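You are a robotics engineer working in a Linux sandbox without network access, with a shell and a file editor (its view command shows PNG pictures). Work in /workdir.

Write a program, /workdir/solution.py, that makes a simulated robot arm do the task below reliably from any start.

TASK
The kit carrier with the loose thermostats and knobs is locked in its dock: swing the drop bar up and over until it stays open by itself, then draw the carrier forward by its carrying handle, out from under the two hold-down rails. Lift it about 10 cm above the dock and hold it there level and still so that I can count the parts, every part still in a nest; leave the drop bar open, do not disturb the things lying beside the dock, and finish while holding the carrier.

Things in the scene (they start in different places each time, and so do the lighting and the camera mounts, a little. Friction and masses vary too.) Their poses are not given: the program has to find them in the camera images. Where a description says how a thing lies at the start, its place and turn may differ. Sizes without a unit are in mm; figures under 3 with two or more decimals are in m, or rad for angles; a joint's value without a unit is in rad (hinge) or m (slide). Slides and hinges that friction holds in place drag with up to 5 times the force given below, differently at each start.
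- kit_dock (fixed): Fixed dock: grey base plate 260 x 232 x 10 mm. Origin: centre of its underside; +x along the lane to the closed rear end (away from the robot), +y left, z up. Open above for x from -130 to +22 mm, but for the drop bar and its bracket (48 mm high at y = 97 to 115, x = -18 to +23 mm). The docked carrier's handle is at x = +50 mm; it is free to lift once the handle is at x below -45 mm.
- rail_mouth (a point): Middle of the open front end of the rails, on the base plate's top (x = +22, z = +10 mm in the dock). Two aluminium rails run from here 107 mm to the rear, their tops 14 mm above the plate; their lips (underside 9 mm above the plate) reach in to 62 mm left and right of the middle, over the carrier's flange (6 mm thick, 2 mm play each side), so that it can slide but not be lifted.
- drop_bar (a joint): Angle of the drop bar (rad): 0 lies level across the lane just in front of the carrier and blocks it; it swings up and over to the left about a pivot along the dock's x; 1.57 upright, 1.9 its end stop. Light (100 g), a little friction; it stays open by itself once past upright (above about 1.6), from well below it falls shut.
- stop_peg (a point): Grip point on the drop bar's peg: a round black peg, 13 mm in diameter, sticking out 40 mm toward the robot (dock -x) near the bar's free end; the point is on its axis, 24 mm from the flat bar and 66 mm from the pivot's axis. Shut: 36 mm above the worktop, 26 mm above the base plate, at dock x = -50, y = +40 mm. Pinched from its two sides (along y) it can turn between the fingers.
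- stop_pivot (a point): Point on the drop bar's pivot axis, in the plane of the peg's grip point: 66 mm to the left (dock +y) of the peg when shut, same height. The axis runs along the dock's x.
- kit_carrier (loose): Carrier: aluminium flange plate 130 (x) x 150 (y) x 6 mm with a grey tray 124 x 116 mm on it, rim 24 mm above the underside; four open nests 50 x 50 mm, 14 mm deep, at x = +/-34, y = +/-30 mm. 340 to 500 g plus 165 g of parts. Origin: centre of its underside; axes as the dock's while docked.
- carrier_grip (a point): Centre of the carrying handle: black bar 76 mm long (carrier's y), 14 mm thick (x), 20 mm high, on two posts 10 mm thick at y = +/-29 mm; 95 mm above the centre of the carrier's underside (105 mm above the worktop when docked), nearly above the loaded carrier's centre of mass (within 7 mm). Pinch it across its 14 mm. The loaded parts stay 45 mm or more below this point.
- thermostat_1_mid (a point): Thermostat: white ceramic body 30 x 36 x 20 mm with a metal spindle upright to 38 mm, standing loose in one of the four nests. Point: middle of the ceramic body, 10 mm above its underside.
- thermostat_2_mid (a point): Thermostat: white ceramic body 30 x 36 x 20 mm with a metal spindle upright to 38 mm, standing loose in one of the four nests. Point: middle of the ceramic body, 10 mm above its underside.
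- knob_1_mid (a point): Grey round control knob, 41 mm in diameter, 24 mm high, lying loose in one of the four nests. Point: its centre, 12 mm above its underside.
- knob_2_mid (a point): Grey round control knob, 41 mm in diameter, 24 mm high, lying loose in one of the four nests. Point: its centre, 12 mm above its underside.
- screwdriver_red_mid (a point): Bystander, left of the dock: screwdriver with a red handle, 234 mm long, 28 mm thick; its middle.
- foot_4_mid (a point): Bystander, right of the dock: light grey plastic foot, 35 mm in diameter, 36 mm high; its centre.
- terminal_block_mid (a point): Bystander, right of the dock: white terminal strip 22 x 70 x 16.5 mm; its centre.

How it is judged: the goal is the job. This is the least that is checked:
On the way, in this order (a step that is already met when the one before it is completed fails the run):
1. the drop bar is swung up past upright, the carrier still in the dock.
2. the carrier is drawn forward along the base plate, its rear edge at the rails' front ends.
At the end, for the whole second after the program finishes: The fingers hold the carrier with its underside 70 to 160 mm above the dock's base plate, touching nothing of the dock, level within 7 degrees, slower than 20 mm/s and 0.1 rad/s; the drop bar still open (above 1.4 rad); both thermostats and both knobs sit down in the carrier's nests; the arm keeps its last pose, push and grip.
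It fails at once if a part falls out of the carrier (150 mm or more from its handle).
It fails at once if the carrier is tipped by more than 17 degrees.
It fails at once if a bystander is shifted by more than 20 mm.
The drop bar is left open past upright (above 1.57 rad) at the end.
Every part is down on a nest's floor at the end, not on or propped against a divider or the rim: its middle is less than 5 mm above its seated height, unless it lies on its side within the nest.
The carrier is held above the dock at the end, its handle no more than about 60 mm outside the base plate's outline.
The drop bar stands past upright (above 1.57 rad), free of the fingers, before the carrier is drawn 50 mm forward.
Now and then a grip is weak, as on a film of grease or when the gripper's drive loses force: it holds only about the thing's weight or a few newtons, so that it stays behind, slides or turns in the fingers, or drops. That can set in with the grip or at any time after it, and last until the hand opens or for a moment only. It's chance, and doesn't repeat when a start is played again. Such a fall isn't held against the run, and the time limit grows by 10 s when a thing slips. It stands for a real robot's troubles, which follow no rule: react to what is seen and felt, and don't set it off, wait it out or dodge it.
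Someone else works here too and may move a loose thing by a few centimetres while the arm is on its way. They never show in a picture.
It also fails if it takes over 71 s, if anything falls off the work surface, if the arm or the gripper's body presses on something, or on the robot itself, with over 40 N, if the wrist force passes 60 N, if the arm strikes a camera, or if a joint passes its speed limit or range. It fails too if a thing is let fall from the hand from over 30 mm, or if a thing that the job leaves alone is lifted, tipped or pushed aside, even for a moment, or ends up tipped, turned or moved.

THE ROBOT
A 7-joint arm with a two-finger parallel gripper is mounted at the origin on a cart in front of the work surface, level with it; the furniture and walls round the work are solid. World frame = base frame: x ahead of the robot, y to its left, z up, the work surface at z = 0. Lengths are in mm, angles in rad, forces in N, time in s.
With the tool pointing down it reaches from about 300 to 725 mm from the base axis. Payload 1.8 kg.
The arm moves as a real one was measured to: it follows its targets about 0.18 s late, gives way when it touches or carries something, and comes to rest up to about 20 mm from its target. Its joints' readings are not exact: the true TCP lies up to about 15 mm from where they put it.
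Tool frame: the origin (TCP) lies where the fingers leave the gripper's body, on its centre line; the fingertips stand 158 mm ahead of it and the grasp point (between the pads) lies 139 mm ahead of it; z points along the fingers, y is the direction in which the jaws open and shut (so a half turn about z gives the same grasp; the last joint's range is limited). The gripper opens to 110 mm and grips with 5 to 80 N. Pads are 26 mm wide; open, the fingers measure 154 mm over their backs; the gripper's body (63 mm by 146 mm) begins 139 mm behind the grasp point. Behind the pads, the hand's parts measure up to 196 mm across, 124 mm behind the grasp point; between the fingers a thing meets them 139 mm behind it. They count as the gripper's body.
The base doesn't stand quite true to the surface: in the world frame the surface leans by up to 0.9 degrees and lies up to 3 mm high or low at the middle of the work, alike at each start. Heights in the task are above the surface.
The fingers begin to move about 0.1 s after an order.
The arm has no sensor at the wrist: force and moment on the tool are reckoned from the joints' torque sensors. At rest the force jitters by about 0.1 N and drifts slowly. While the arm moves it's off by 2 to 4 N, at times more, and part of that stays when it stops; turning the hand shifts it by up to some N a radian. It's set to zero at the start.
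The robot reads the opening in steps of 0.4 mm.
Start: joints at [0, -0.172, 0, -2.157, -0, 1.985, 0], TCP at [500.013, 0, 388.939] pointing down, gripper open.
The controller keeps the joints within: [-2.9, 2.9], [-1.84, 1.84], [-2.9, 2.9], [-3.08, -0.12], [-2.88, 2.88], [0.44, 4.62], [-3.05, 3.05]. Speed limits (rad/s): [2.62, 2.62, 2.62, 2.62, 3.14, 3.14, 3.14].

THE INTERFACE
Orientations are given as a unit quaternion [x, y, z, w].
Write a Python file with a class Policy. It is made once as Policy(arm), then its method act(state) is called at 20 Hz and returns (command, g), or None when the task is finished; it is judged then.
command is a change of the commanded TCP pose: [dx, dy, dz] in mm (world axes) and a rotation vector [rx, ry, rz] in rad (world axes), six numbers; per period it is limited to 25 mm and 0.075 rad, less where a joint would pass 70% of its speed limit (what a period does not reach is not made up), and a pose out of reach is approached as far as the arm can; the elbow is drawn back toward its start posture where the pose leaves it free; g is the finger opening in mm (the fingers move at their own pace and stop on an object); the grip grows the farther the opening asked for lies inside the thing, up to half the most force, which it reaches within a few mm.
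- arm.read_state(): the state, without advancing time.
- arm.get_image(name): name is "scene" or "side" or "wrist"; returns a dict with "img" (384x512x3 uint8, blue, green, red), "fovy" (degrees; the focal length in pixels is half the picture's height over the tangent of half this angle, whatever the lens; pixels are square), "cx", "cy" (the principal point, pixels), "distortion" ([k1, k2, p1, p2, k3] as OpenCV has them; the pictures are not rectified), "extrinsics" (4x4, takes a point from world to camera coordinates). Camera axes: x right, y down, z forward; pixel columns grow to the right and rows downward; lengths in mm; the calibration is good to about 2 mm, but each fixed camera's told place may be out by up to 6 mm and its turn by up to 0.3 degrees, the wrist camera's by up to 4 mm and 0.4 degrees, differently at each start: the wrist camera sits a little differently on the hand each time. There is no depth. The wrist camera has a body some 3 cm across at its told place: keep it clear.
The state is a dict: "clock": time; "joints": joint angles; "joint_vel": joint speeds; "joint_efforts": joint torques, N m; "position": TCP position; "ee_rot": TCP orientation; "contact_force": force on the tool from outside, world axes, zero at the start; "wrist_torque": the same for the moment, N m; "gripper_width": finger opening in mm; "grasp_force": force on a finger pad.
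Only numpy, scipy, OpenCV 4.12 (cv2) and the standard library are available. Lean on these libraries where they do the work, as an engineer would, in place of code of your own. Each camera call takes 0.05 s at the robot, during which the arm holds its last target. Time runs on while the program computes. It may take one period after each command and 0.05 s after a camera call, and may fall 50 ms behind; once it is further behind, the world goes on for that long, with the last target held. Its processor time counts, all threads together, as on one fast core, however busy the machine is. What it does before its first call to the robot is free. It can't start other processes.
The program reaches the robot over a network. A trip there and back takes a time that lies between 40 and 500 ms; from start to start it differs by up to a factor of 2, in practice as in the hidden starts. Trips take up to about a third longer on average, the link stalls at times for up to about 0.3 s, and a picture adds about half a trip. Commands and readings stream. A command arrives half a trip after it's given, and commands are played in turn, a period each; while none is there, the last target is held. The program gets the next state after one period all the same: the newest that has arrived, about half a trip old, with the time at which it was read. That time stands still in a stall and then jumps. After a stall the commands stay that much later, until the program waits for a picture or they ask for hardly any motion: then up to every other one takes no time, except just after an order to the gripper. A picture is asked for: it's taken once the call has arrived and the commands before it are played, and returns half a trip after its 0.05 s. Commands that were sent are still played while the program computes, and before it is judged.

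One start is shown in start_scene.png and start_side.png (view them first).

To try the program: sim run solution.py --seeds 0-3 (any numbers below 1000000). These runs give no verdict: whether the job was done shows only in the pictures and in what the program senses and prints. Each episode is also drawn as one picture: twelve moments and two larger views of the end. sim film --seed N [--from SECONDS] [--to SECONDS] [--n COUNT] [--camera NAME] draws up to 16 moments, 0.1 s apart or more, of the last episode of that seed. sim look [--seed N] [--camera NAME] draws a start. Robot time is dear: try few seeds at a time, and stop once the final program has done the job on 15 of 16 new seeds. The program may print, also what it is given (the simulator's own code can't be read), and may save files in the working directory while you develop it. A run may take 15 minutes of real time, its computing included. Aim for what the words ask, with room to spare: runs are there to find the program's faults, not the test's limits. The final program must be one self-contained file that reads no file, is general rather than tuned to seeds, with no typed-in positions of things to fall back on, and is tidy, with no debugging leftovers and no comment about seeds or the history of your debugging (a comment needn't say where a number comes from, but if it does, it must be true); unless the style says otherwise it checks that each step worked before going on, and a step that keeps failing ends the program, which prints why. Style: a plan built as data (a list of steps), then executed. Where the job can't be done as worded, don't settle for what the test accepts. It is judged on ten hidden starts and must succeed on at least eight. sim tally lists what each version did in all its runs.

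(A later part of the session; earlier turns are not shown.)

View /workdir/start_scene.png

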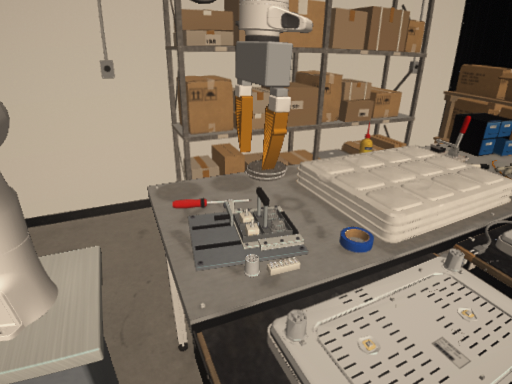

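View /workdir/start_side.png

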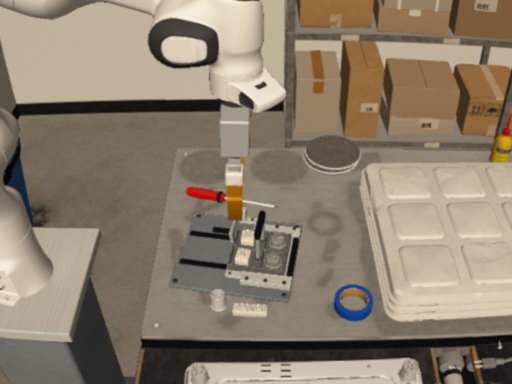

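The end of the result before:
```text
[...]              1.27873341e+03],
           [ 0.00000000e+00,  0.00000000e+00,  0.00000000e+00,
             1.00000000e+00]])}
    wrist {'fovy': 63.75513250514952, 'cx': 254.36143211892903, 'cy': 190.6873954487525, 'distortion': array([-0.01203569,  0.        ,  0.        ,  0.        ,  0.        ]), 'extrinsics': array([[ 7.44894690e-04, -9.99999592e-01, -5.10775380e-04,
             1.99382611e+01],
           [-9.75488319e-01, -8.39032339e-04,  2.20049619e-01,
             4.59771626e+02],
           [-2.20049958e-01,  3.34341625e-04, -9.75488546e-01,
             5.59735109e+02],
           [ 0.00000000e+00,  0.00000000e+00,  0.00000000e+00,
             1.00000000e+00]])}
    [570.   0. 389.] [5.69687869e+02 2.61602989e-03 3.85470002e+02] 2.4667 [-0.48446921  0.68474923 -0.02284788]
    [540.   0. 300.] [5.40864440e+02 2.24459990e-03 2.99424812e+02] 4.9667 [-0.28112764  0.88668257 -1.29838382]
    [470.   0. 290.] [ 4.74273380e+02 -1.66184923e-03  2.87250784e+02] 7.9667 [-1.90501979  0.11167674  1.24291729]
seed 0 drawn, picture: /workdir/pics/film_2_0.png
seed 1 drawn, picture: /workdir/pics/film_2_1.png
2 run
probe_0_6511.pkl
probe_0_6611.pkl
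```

```bash
cd /workdir; cat > show.py <<'E'
import pickle,sys,cv2,numpy as np,glob
for k,f in enumerate(sorted(glob.glob('data/probe*'))):
    rec,log=pickle.load(open(f,'rb'))
    w=[cv2.resize(im['img'],None,fx=2,fy=2,interpolation=cv2.INTER_CUBIC) for n,im,_ in rec if n=='wrist']
    cv2.imwrite(f'pics/p{k}.png',np.vstack([np.hstack(w[:2]),np.hstack(w[2:])]))
    from scipy.spatial.transform import Rotation as R
    for n,im,st in rec:
        if n=='wrist':
            T=np.eye(4);T[:3,:3]=R.from_quat(st['ee_rot']).as_matrix();T[:3,3]=st['position']
            print(np.round(np.linalg.inv(T)@np.linalg.inv(im['extrinsics']),3),st['clock'])
E
python3 show.py
```

View /workdir/pics/p0.png

View /workdir/pics/p1.png

View /workdir/pics/film_2_0.png

```text
[[ 1.0000e-03 -9.7800e-01 -2.1000e-01  7.0165e+01]
 [ 1.0000e+00  1.0000e-03 -0.0000e+00 -2.0134e+01]
 [ 1.0000e-03 -2.1000e-01  9.7800e-01 -6.1998e+01]
 [ 0.0000e+00  0.0000e+00  0.0000e+00  1.0000e+00]] 0.4667
[[ 1.0000e-03 -9.7800e-01 -2.1000e-01  7.0165e+01]
 [ 1.0000e+00  1.0000e-03 -0.0000e+00 -2.0140e+01]
 [ 1.0000e-03 -2.1000e-01  9.7800e-01 -6.1999e+01]
 [ 0.0000e+00  0.0000e+00  0.0000e+00  1.0000e+00]] 2.9667
[[ 1.0000e-03 -9.7800e-01 -2.1000e-01  7.0164e+01]
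 [ 1.0000e+00  1.0000e-03 -0.0000e+00 -2.0137e+01]
 [ 0.0000e+00 -2.1000e-01  9.7800e-01 -6.1998e+01]
 [ 0.0000e+00  0.0000e+00  0.0000e+00  1.0000e+00]] 5.4667
[[ 1.0000e-03 -9.7800e-01 -2.1000e-01  7.0167e+01]
 [ 1.0000e+00  1.0000e-03 -0.0000e+00 -2.0136e+01]
 [ 1.0000e-03 -2.1000e-01  9.7800e-01 -6.2001e+01]
 [ 0.0000e+00  0.0000e+00  0.0000e+00  1.0000e+00]] 8.4667
[[ 1.0000e-03 -9.7800e-01 -2.1000e-01  7.0166e+01]
 [ 1.0000e+00  1.0000e-03 -0.0000e+00 -2.0129e+01]
 [ 1.0000e-03 -2.1000e-01  9.7800e-01 -6.2003e+01]
 [ 0.0000e+00  0.0000e+00  0.0000e+00  1.0000e+00]] 0.4667
[[ 1.0000e-03 -9.7800e-01 -2.1000e-01  7.0166e+01]
 [ 1.0000e+00  1.0000e-03 -0.0000e+00 -2.0128e+01]
 [ 1.0000e-03 -2.1000e-01  9.7800e-01 -6.2007e+01]
 [ 0.0000e+00  0.0000e+00  0.0000e+00  1.0000e+00]] 2.9833
[[ 1.0000e-03 -9.7800e-01 -2.1000e-01  7.0165e+01]
 [ 1.0000e+00  1.0000e-03 -0.0000e+00 -2.0132e+01]
 [ 1.0000e-03 -2.1000e-01  9.7800e-01 -6.2003e+01]
 [ 0.0000e+00  0.0000e+00  0.0000e+00  1.0000e+00]] 5.4917
[[ 1.0000e-03 -9.7800e-01 -2.1000e-01  7.0167e+01]
 [ 1.0000e+00  1.0000e-03 -0.0000e+00 -2.0132e+01]
 [ 1.0000e-03 -2.1000e-01  9.7800e-01 -6.2006e+01]
 [ 0.0000e+00  0.0000e+00  0.0000e+00  1.0000e+00]] 8.5083
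```

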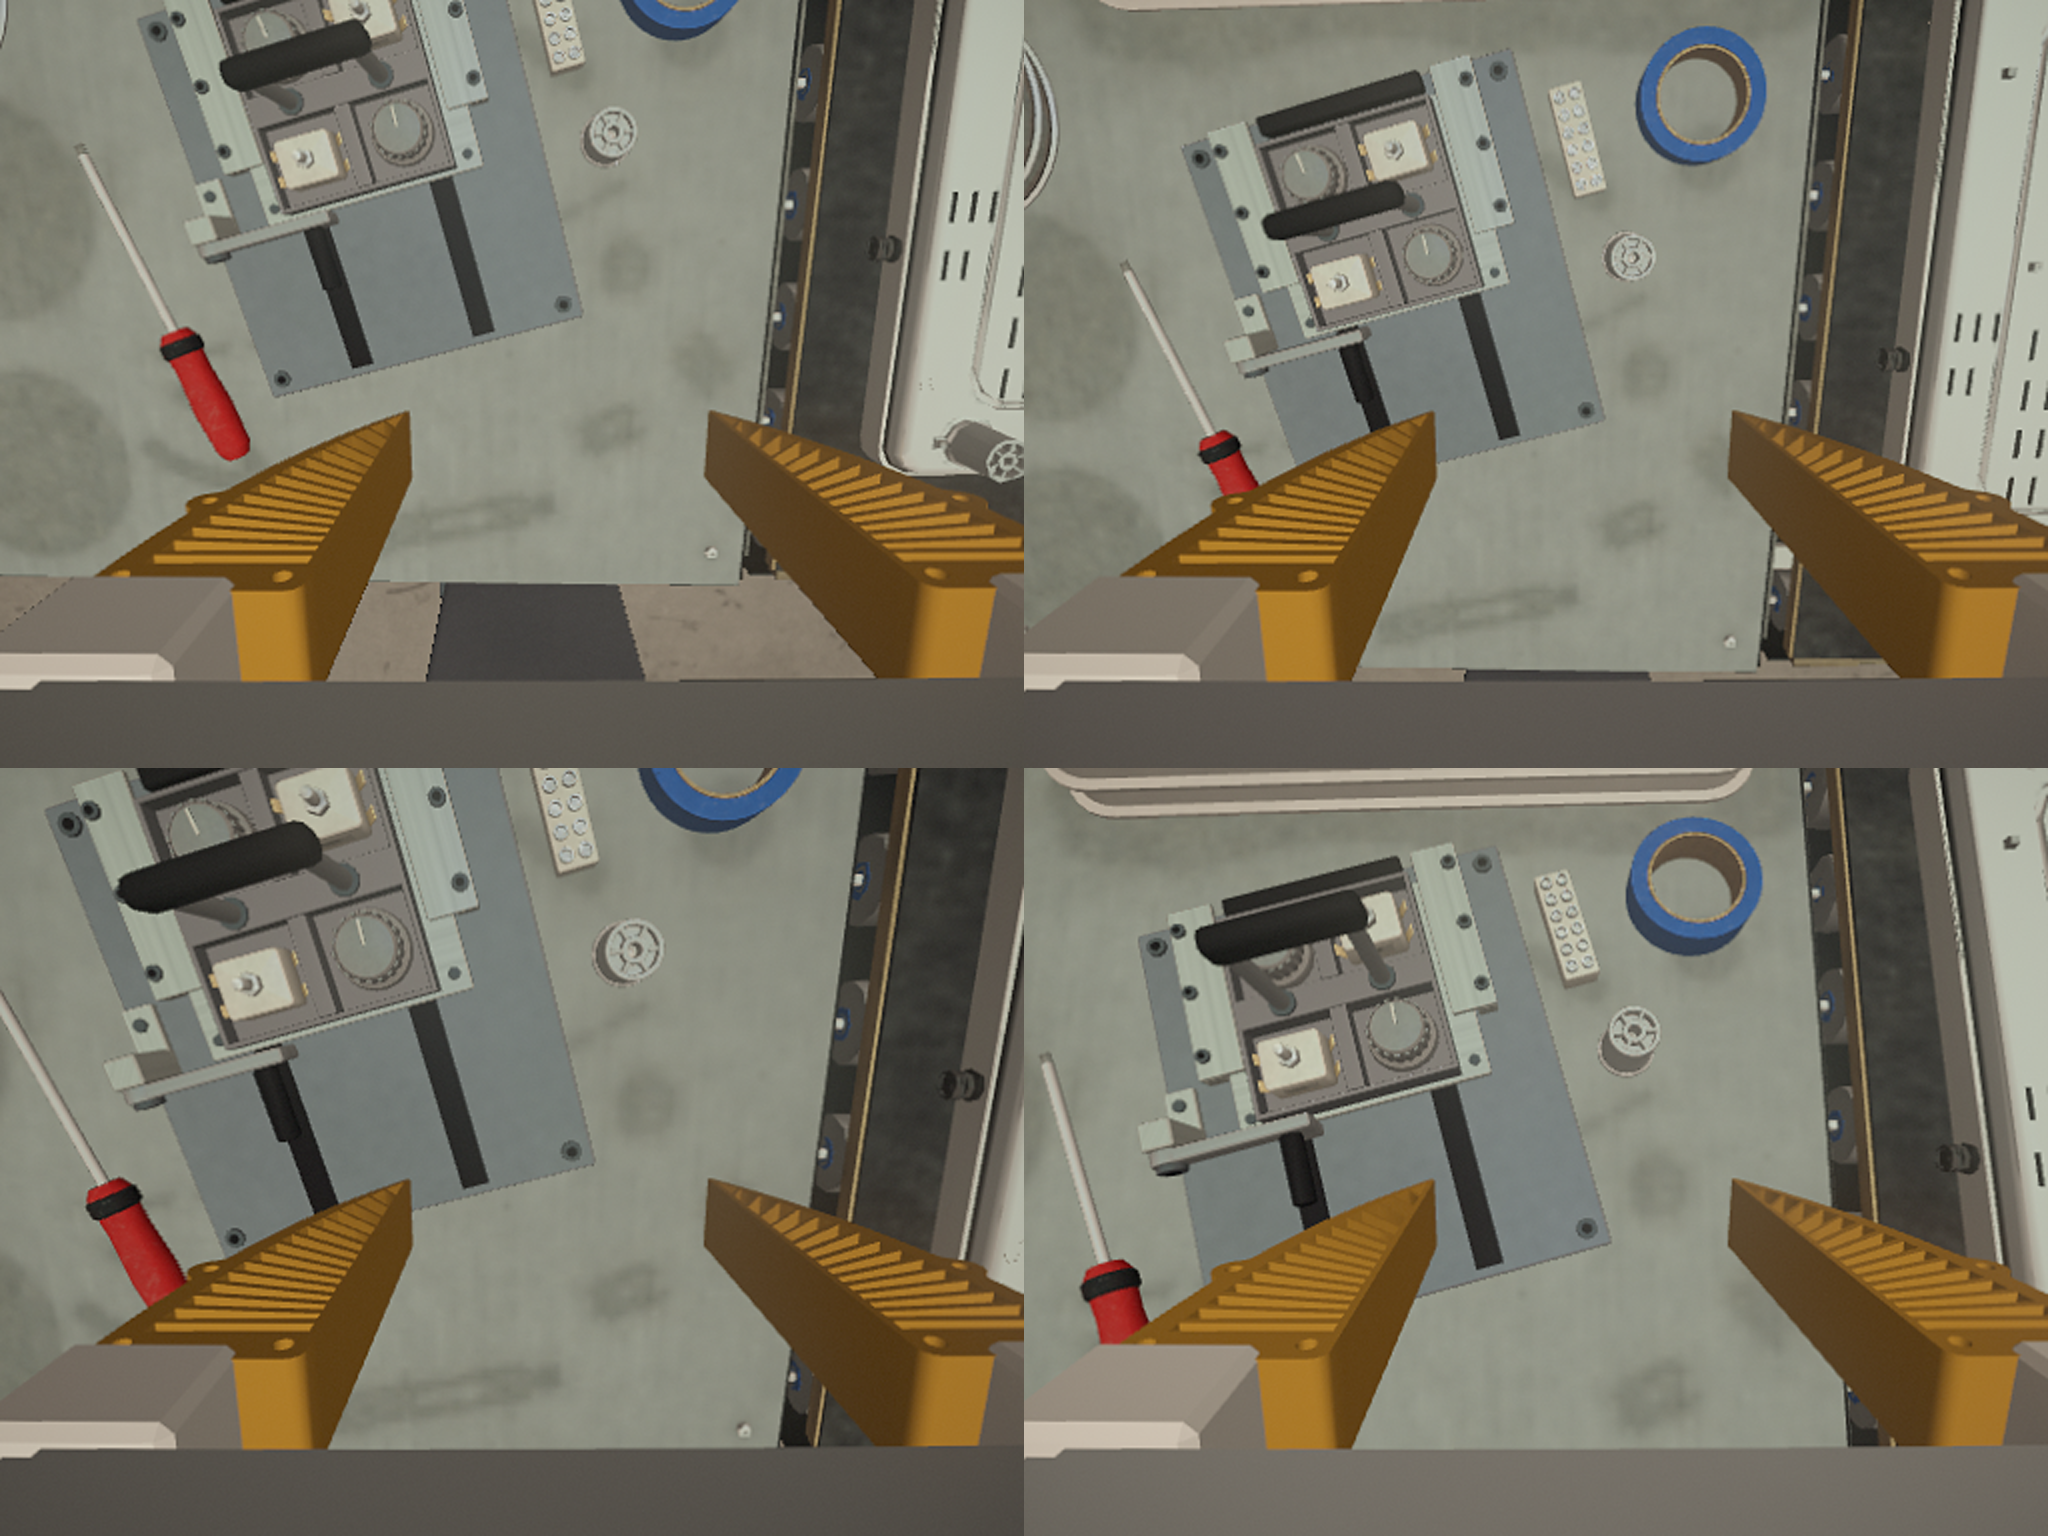

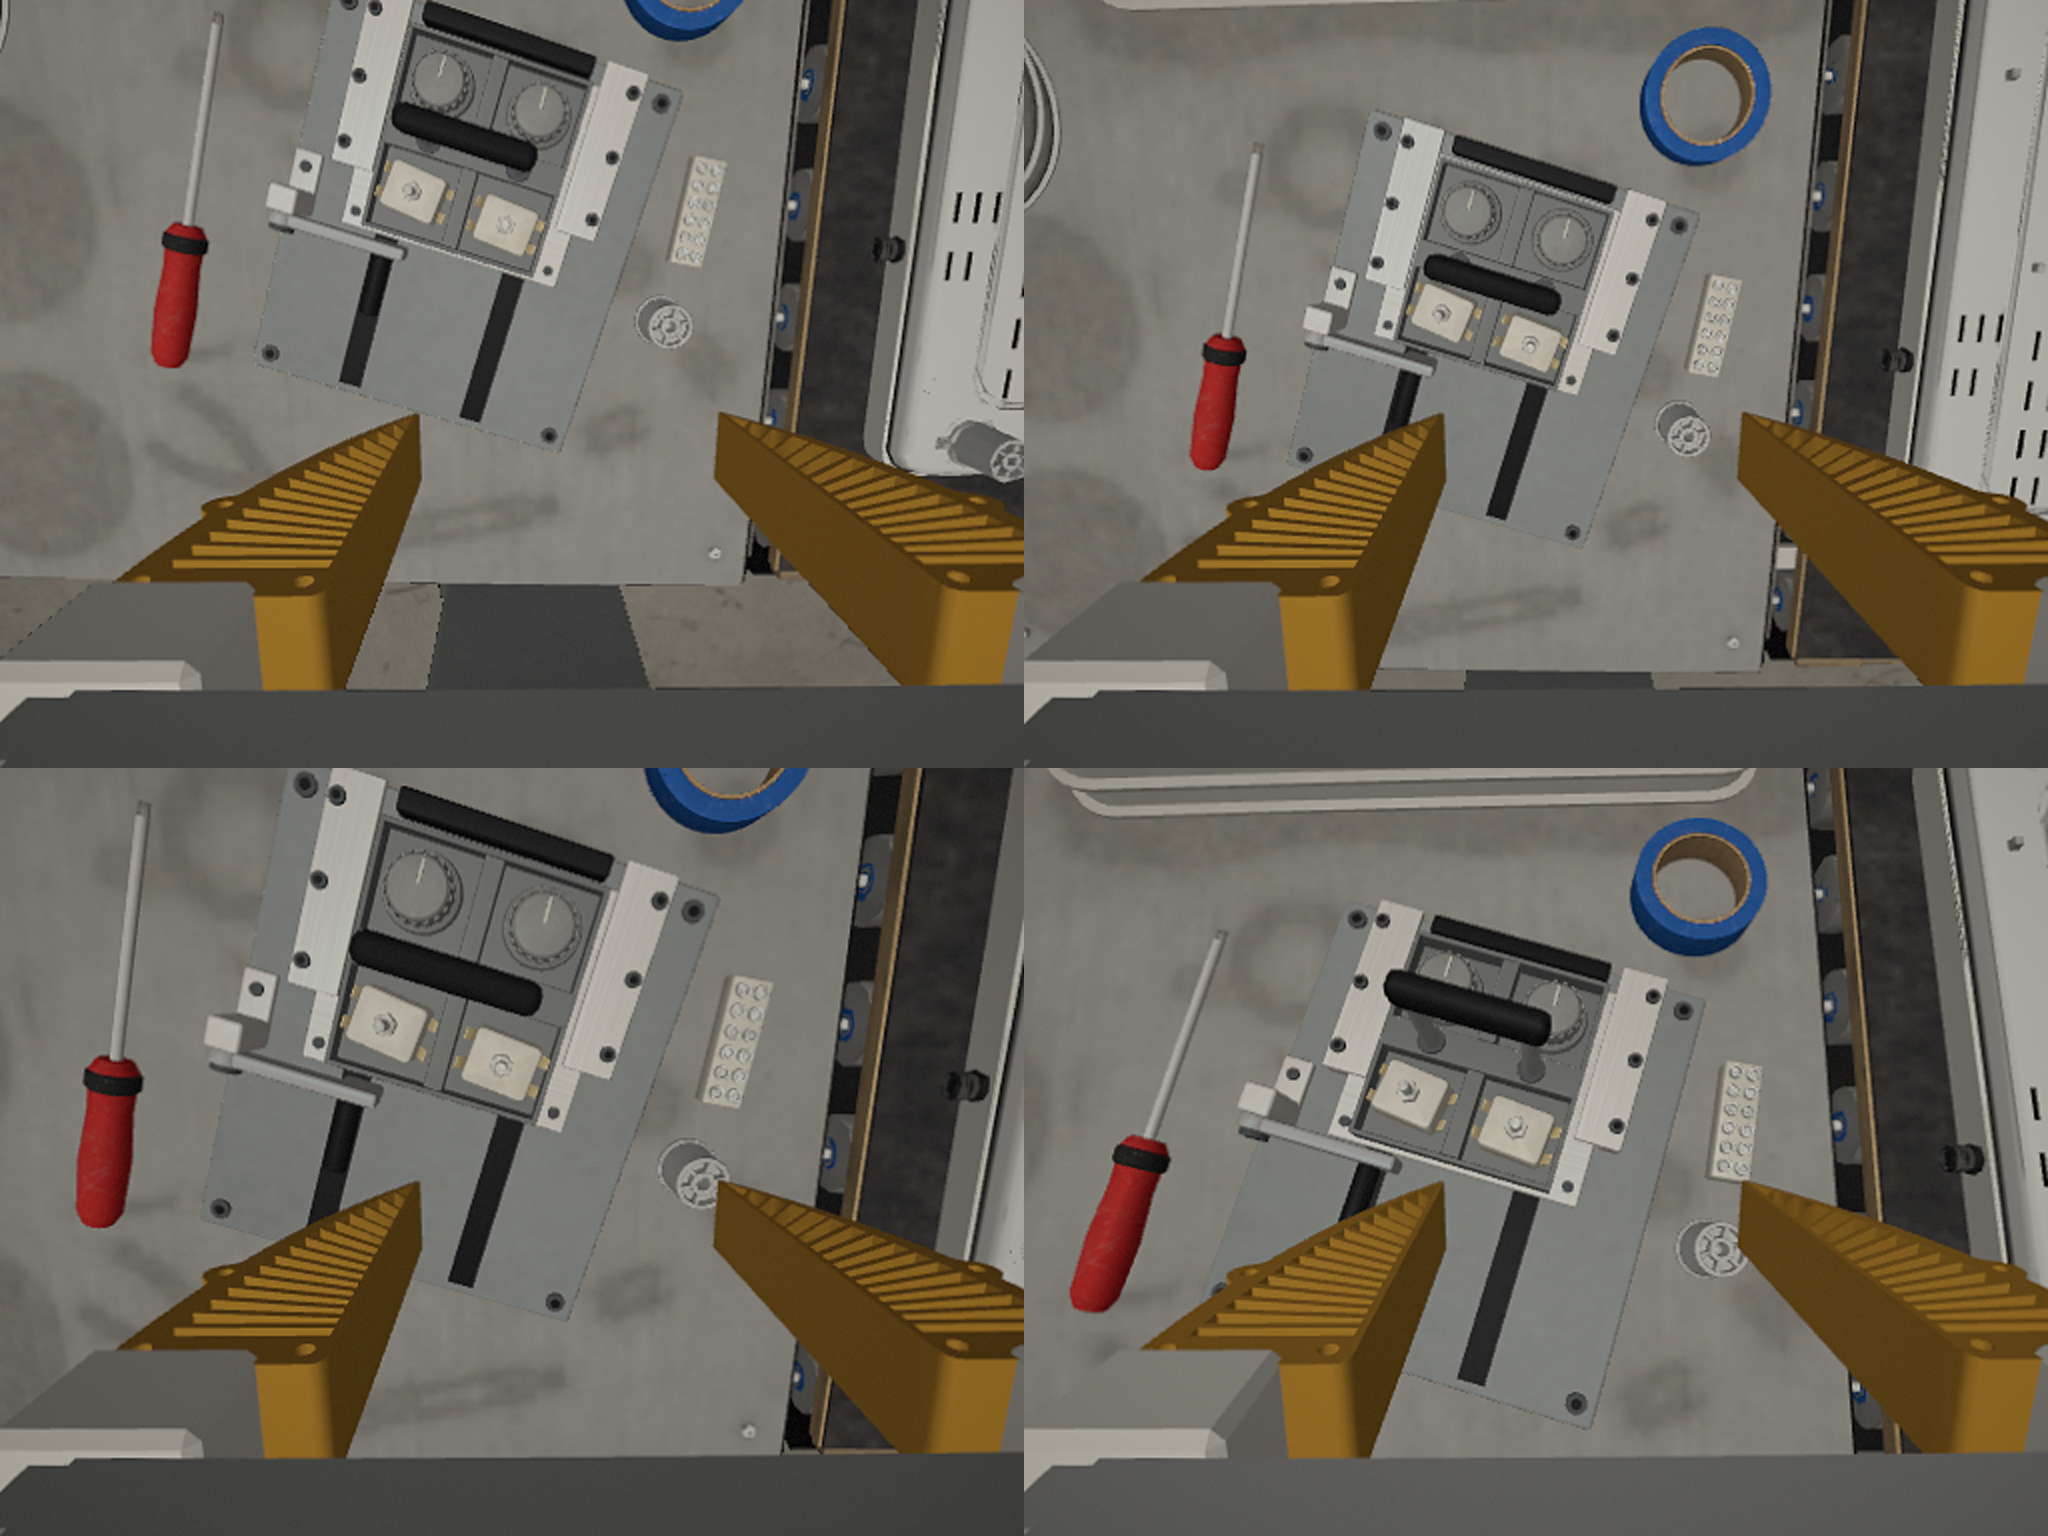

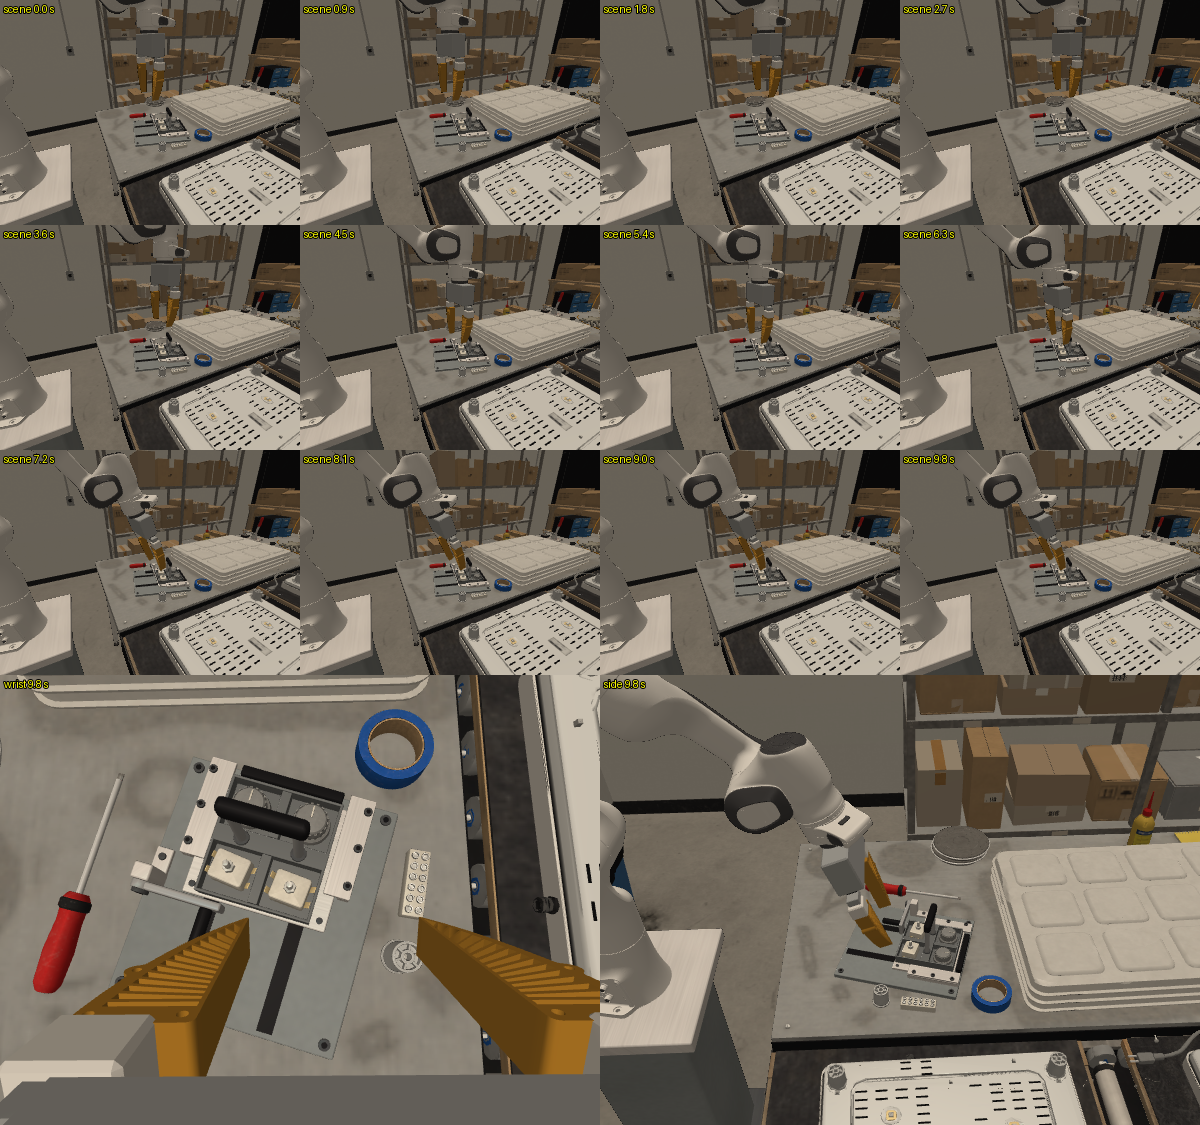

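```bash
cd /workdir; cat > ba.py <<'E'
import pickle,glob,cv2,numpy as np
from scipy.spatial.transform import Rotation as R
from scipy.optimize import least_squares
fs=sorted(glob.glob('data/probe*'))
np.set_printoptions(precision=2,suppress=True,linewidth=160)
for f in fs:
    rec,log=pickle.load(open(f,'rb'))
    w=[im for n,im,_ in rec if n=='wrist']
    print(f)
    im=w[2]
    cv2.imwrite('pics/z_%d.png'%fs.index(f),cv2.resize(im['img'][:290,:380],None,fx=4,fy=4,interpolation=cv2.INTER_CUBIC))
rec,log=pickle.load(open(fs[0],'rb'))
p=np.array([500.013,0,388.939])
for st,c in log[:130:2]:
    if c is None: break
    print(round(st['clock'],3),st['position'],R.from_quat(st['ee_rot']).as_euler('xyz',degrees=True),st['contact_force'],c[0][:3])
E
python3 ba.py; for s in $(seq 4 27); do sim look --seed $s --camera wrist >/dev/null; done; ls pics; python3 - <<'E'
import cv2,numpy as np
ims=[cv2.imread(f'/workdir/pics/look_{s}.png') for s in range(4,28)]
print(ims[0].shape)
cv2.imwrite('/workdir/pics/m.png',np.vstack([np.hstack([i[:260] for i in ims[r*4:r*4+4]]) for r in range(6)]))
E
```

View /workdir/pics/m.png

View /workdir/pics/z_1.png

```text
data/probe_0_6511.pkl
data/probe_0_6611.pkl
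0.0 [500.86   0.   383.58] [-180.      0.59    0.  ] [0. 0. 0.] [ 0.5  -0.    0.04]
0.558 [500.86   0.   383.58] [-180.      0.59    0.  ] [-0.1   0.1  -0.01] [ 2.26 -0.    0.18]
0.658 [500.86  -0.   383.58] [-180.      0.59   -0.  ] [ 0.03  0.08 -0.08] [ 3.61 -0.    0.28]
0.767 [500.86  -0.   383.55] [-180.      0.59   -0.  ] [-0.    0.14 -0.  ] [ 4.55 -0.    0.36]
0.867 [501.34  -0.   383.38] [-180.      0.61   -0.  ] [-0.83  0.32 -0.11] [ 5.06 -0.    0.4 ]
0.967 [504.5    0.   383.93] [-180.      0.51    0.  ] [-1.63  1.72  0.03] [ 5.17 -0.    0.41]
1.067 [511.07   0.   385.11] [-180.      0.29    0.  ] [-0.49 -0.2   0.03] [ 4.86 -0.    0.38]
1.167 [520.31  -0.01 386.23] [180.     0.02  -0.  ] [0.75 1.33 0.54] [ 4.13 -0.    0.32]
1.267 [531.04   0.   386.81] [180.    -0.24   0.  ] [-0.12  0.98  0.45] [ 2.99 -0.    0.23]
1.367 [542.09  -0.   386.81] [-180.     -0.47   -0.  ] [-0.4   0.76  1.89] [ 1.43 -0.    0.11]
1.467 [552.39   0.   386.38] [-180.     -0.67    0.  ] [ 0.11  0.52 -0.22] [0. 0. 0.]
1.567 [560.82   0.   385.73] [180.   -0.8   0. ] [1.59 1.45 0.12] [0. 0. 0.]
1.667 [566.31  -0.   385.04] [180.    -0.77  -0.  ] [ 0.96  0.95 -0.41] [0. 0. 0.]
1.767 [568.9   -0.   384.59] [-180.    -0.7   -0. ] [ 0.33  0.55 -0.3 ] [0. 0. 0.]
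1.867 [569.58   0.   384.7 ] [180.    -0.66   0.  ] [-0.7   0.67 -0.31] [0. 0. 0.]
1.967 [569.62   0.   385.13] [-180.     -0.65   -0.  ] [-0.42  0.82  0.31] [0. 0. 0.]
2.067 [569.69  -0.   385.41] [180.    -0.65  -0.  ] [-0.43  0.6   0.17] [0. 0. 0.]
2.167 [569.7   -0.   385.48] [180.    -0.65  -0.  ] [-0.48  0.59  0.  ] [0. 0. 0.]
2.267 [569.69   0.   385.48] [-180.     -0.65    0.  ] [-0.39  0.61  0.01] [0. 0. 0.]
2.367 [569.69  -0.   385.47] [-180.     -0.65   -0.  ] [-0.42  0.63 -0.06] [0. 0. 0.]
2.467 [569.69   0.   385.47] [-180.     -0.65    0.  ] [-0.48  0.68 -0.02] [-0.22  0.   -0.65]
3.067 [569.69  -0.   385.47] [180.    -0.65  -0.  ] [-0.6   0.78 -0.02] [-0.98  0.   -2.91]
3.167 [569.69   0.   385.47] [-180.     -0.65    0.  ] [-0.59  0.8  -0.06] [-1.57  0.   -4.65]
3.267 [569.7    0.   385.37] [-180.     -0.64    0.  ] [-0.72  0.75  0.15] [-1.97  0.   -5.85]
3.358 [569.58  -0.   384.13] [-180.     -0.51    0.  ] [-0.66  1.33  0.92] [-2.2   0.   -6.52]
3.458 [567.45  -0.   379.07] [-180.      0.08   -0.  ] [0.42 0.86 2.27] [-2.24  0.   -6.65]
3.567 [563.78   0.   368.69] [180.     0.63   0.  ] [1.77 1.66 0.41] [-2.11  0.   -6.25]
3.667 [560.23  -0.   355.69] [180.     0.79  -0.  ] [0.57 1.13 0.86] [-1.79  0.   -5.32]
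3.767 [556.1    0.01 341.24] [-180.     0.9    0. ] [ 0.06  3.65 -2.02] [-1.3   0.   -3.85]
3.867 [551.64  -0.   327.24] [-180.      1.01   -0.  ] [-0.06  1.32  0.05] [-0.62  0.   -1.85]
3.967 [547.37   0.   315.17] [180.     1.11   0.  ] [ 0.35  1.09 -0.11] [0. 0. 0.]
4.067 [543.77   0.   306.13] [-180.     1.2   -0. ] [ 0.2   2.45 -1.56] [0. 0. 0.]
4.167 [541.37   0.   300.91] [180.     1.29   0.  ] [ 0.36  1.72 -1.13] [0. 0. 0.]
4.267 [540.57  -0.   299.32] [-180.      1.33   -0.  ] [ 0.45  1.03 -1.09] [0. 0. 0.]
4.358 [540.72   0.   299.37] [-180.      1.28    0.  ] [ 0.05  1.42 -1.36] [0. 0. 0.]
4.467 [540.83  -0.   299.41] [180.     1.25  -0.  ] [-0.29  0.98 -1.24] [0. 0. 0.]
4.558 [540.86   0.   299.42] [180.     1.24  -0.  ] [-0.17  0.98 -1.44] [0. 0. 0.]
4.658 [540.86   0.   299.43] [180.     1.24   0.  ] [-0.27  0.87 -1.39] [0. 0. 0.]
4.767 [540.86   0.   299.42] [-180.      1.24    0.  ] [-0.28  1.01 -1.31] [0. 0. 0.]
4.867 [540.87   0.   299.43] [-180.      1.24   -0.  ] [-0.22  0.92 -1.24] [0. 0. 0.]
4.967 [540.86   0.   299.42] [-180.      1.24   -0.  ] [-0.28  0.89 -1.3 ] [-0.23  0.   -0.03]
5.558 [540.87  -0.   299.42] [180.     1.24  -0.  ] [-0.28  0.95 -1.1 ] [-1.07  0.   -0.15]
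5.658 [540.88   0.   299.43] [180.     1.24   0.  ] [-0.42  1.04 -1.11] [-1.78  0.   -0.25]
5.767 [541.44  -0.   299.54] [-180.      1.05   -0.  ] [-0.25  0.34 -0.07] [-2.37  0.   -0.34]
5.867 [542.55   0.   298.7 ] [-180.      0.46    0.  ] [-0.54  0.13 -0.4 ] [-2.84  0.   -0.41]
5.967 [542.72  -0.   296.64] [180.    -0.54  -0.  ] [-1.27  1.48  0.39] [-3.18  0.   -0.45]
6.067 [540.95  -0.   294.36] [180.   -1.9   0. ] [1.   1.17 0.51] [-3.4   0.   -0.49]
6.167 [537.28   0.   292.65] [180.   -3.6  -0. ] [-1.01  0.75  0.18] [-3.49  0.   -0.5 ]
6.267 [532.06  -0.   291.67] [-180.     -5.59   -0.  ] [-1.83  1.79  0.22] [-3.46  0.   -0.49]
6.358 [526.23  -0.   291.14] [-180.     -7.58   -0.  ] [-1.66  1.5   0.07] [-3.31  0.   -0.47]
6.467 [518.52  -0.   290.6 ] [180.   -10.03  -0.  ] [ 0.01  1.2  -0.13] [-3.03  0.   -0.43]
6.567 [511.01  -0.   289.97] [-180.    -12.29   -0.  ] [1.33 2.27 0.04] [-2.62  0.   -0.37]
6.667 [503.49   0.   289.19] [-180.    -14.45    0.  ] [0.28 2.12 1.65] [-2.09  0.   -0.3 ]
6.767 [496.27   0.   288.33] [-180.    -16.45    0.  ] [-0.42  0.6   1.29] [-1.44  0.   -0.21]
6.867 [489.67   0.   287.53] [-180.    -18.18   -0.  ] [0.17 2.6  0.39] [-0.66  0.   -0.09]
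6.967 [483.95   0.   286.88] [-180.    -19.59   -0.  ] [1.01 1.87 1.15] [0. 0. 0.]
7.067 [479.36   0.   286.47] [-180.    -20.58   -0.  ] [ 0.35 -0.31  0.88] [0. 0. 0.]
7.167 [476.16  -0.   286.34] [-180.    -21.09   -0.  ] [-1.25  0.6   0.25] [0. 0. 0.]
7.267 [474.55  -0.   286.61] [-180.    -21.27   -0.  ] [-1.5   0.04  0.63] [0. 0. 0.]
7.367 [474.2    0.   287.06] [-180.    -21.34   -0.  ] [-1.55 -0.01  1.43] [0. 0. 0.]
7.467 [474.26   0.   287.24] [180.   -21.37   0.  ] [-2.    0.11  0.99] [0. 0. 0.]
7.567 [474.27  -0.   287.25] [-180.    -21.38   -0.  ] [-2.09  0.2   1.19] [0. 0. 0.]
7.667 [474.28  -0.   287.25] [-180.    -21.38   -0.  ] [-2.    0.17  1.15] [0. 0. 0.]
7.767 [474.27  -0.   287.25] [-180.    -21.38   -0.  ] [-1.98  0.2   1.22] [0. 0. 0.]
7.867 [474.27  -0.   287.25] [-180.    -21.38   -0.  ] [-1.96  0.17  1.22] [0. 0. 0.]
film_2_0.png
film_2_1.png
look_1.png
look_10.png
look_11.png
look_12.png
look_13.png
look_14.png
look_15.png
look_16.png
look_17.png
look_18.png
look_19.png
look_2.png
look_20.png
look_21.png
look_22.png
look_23.png
look_24.png
look_25.png
look_26.png
look_27.png
look_3.png
look_4.png
look_5.png
look_6.png
look_7.png
look_8.png
look_9.png
p0.png
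p1.png
z_0.png
z_1.png
(384, 512, 3)
```

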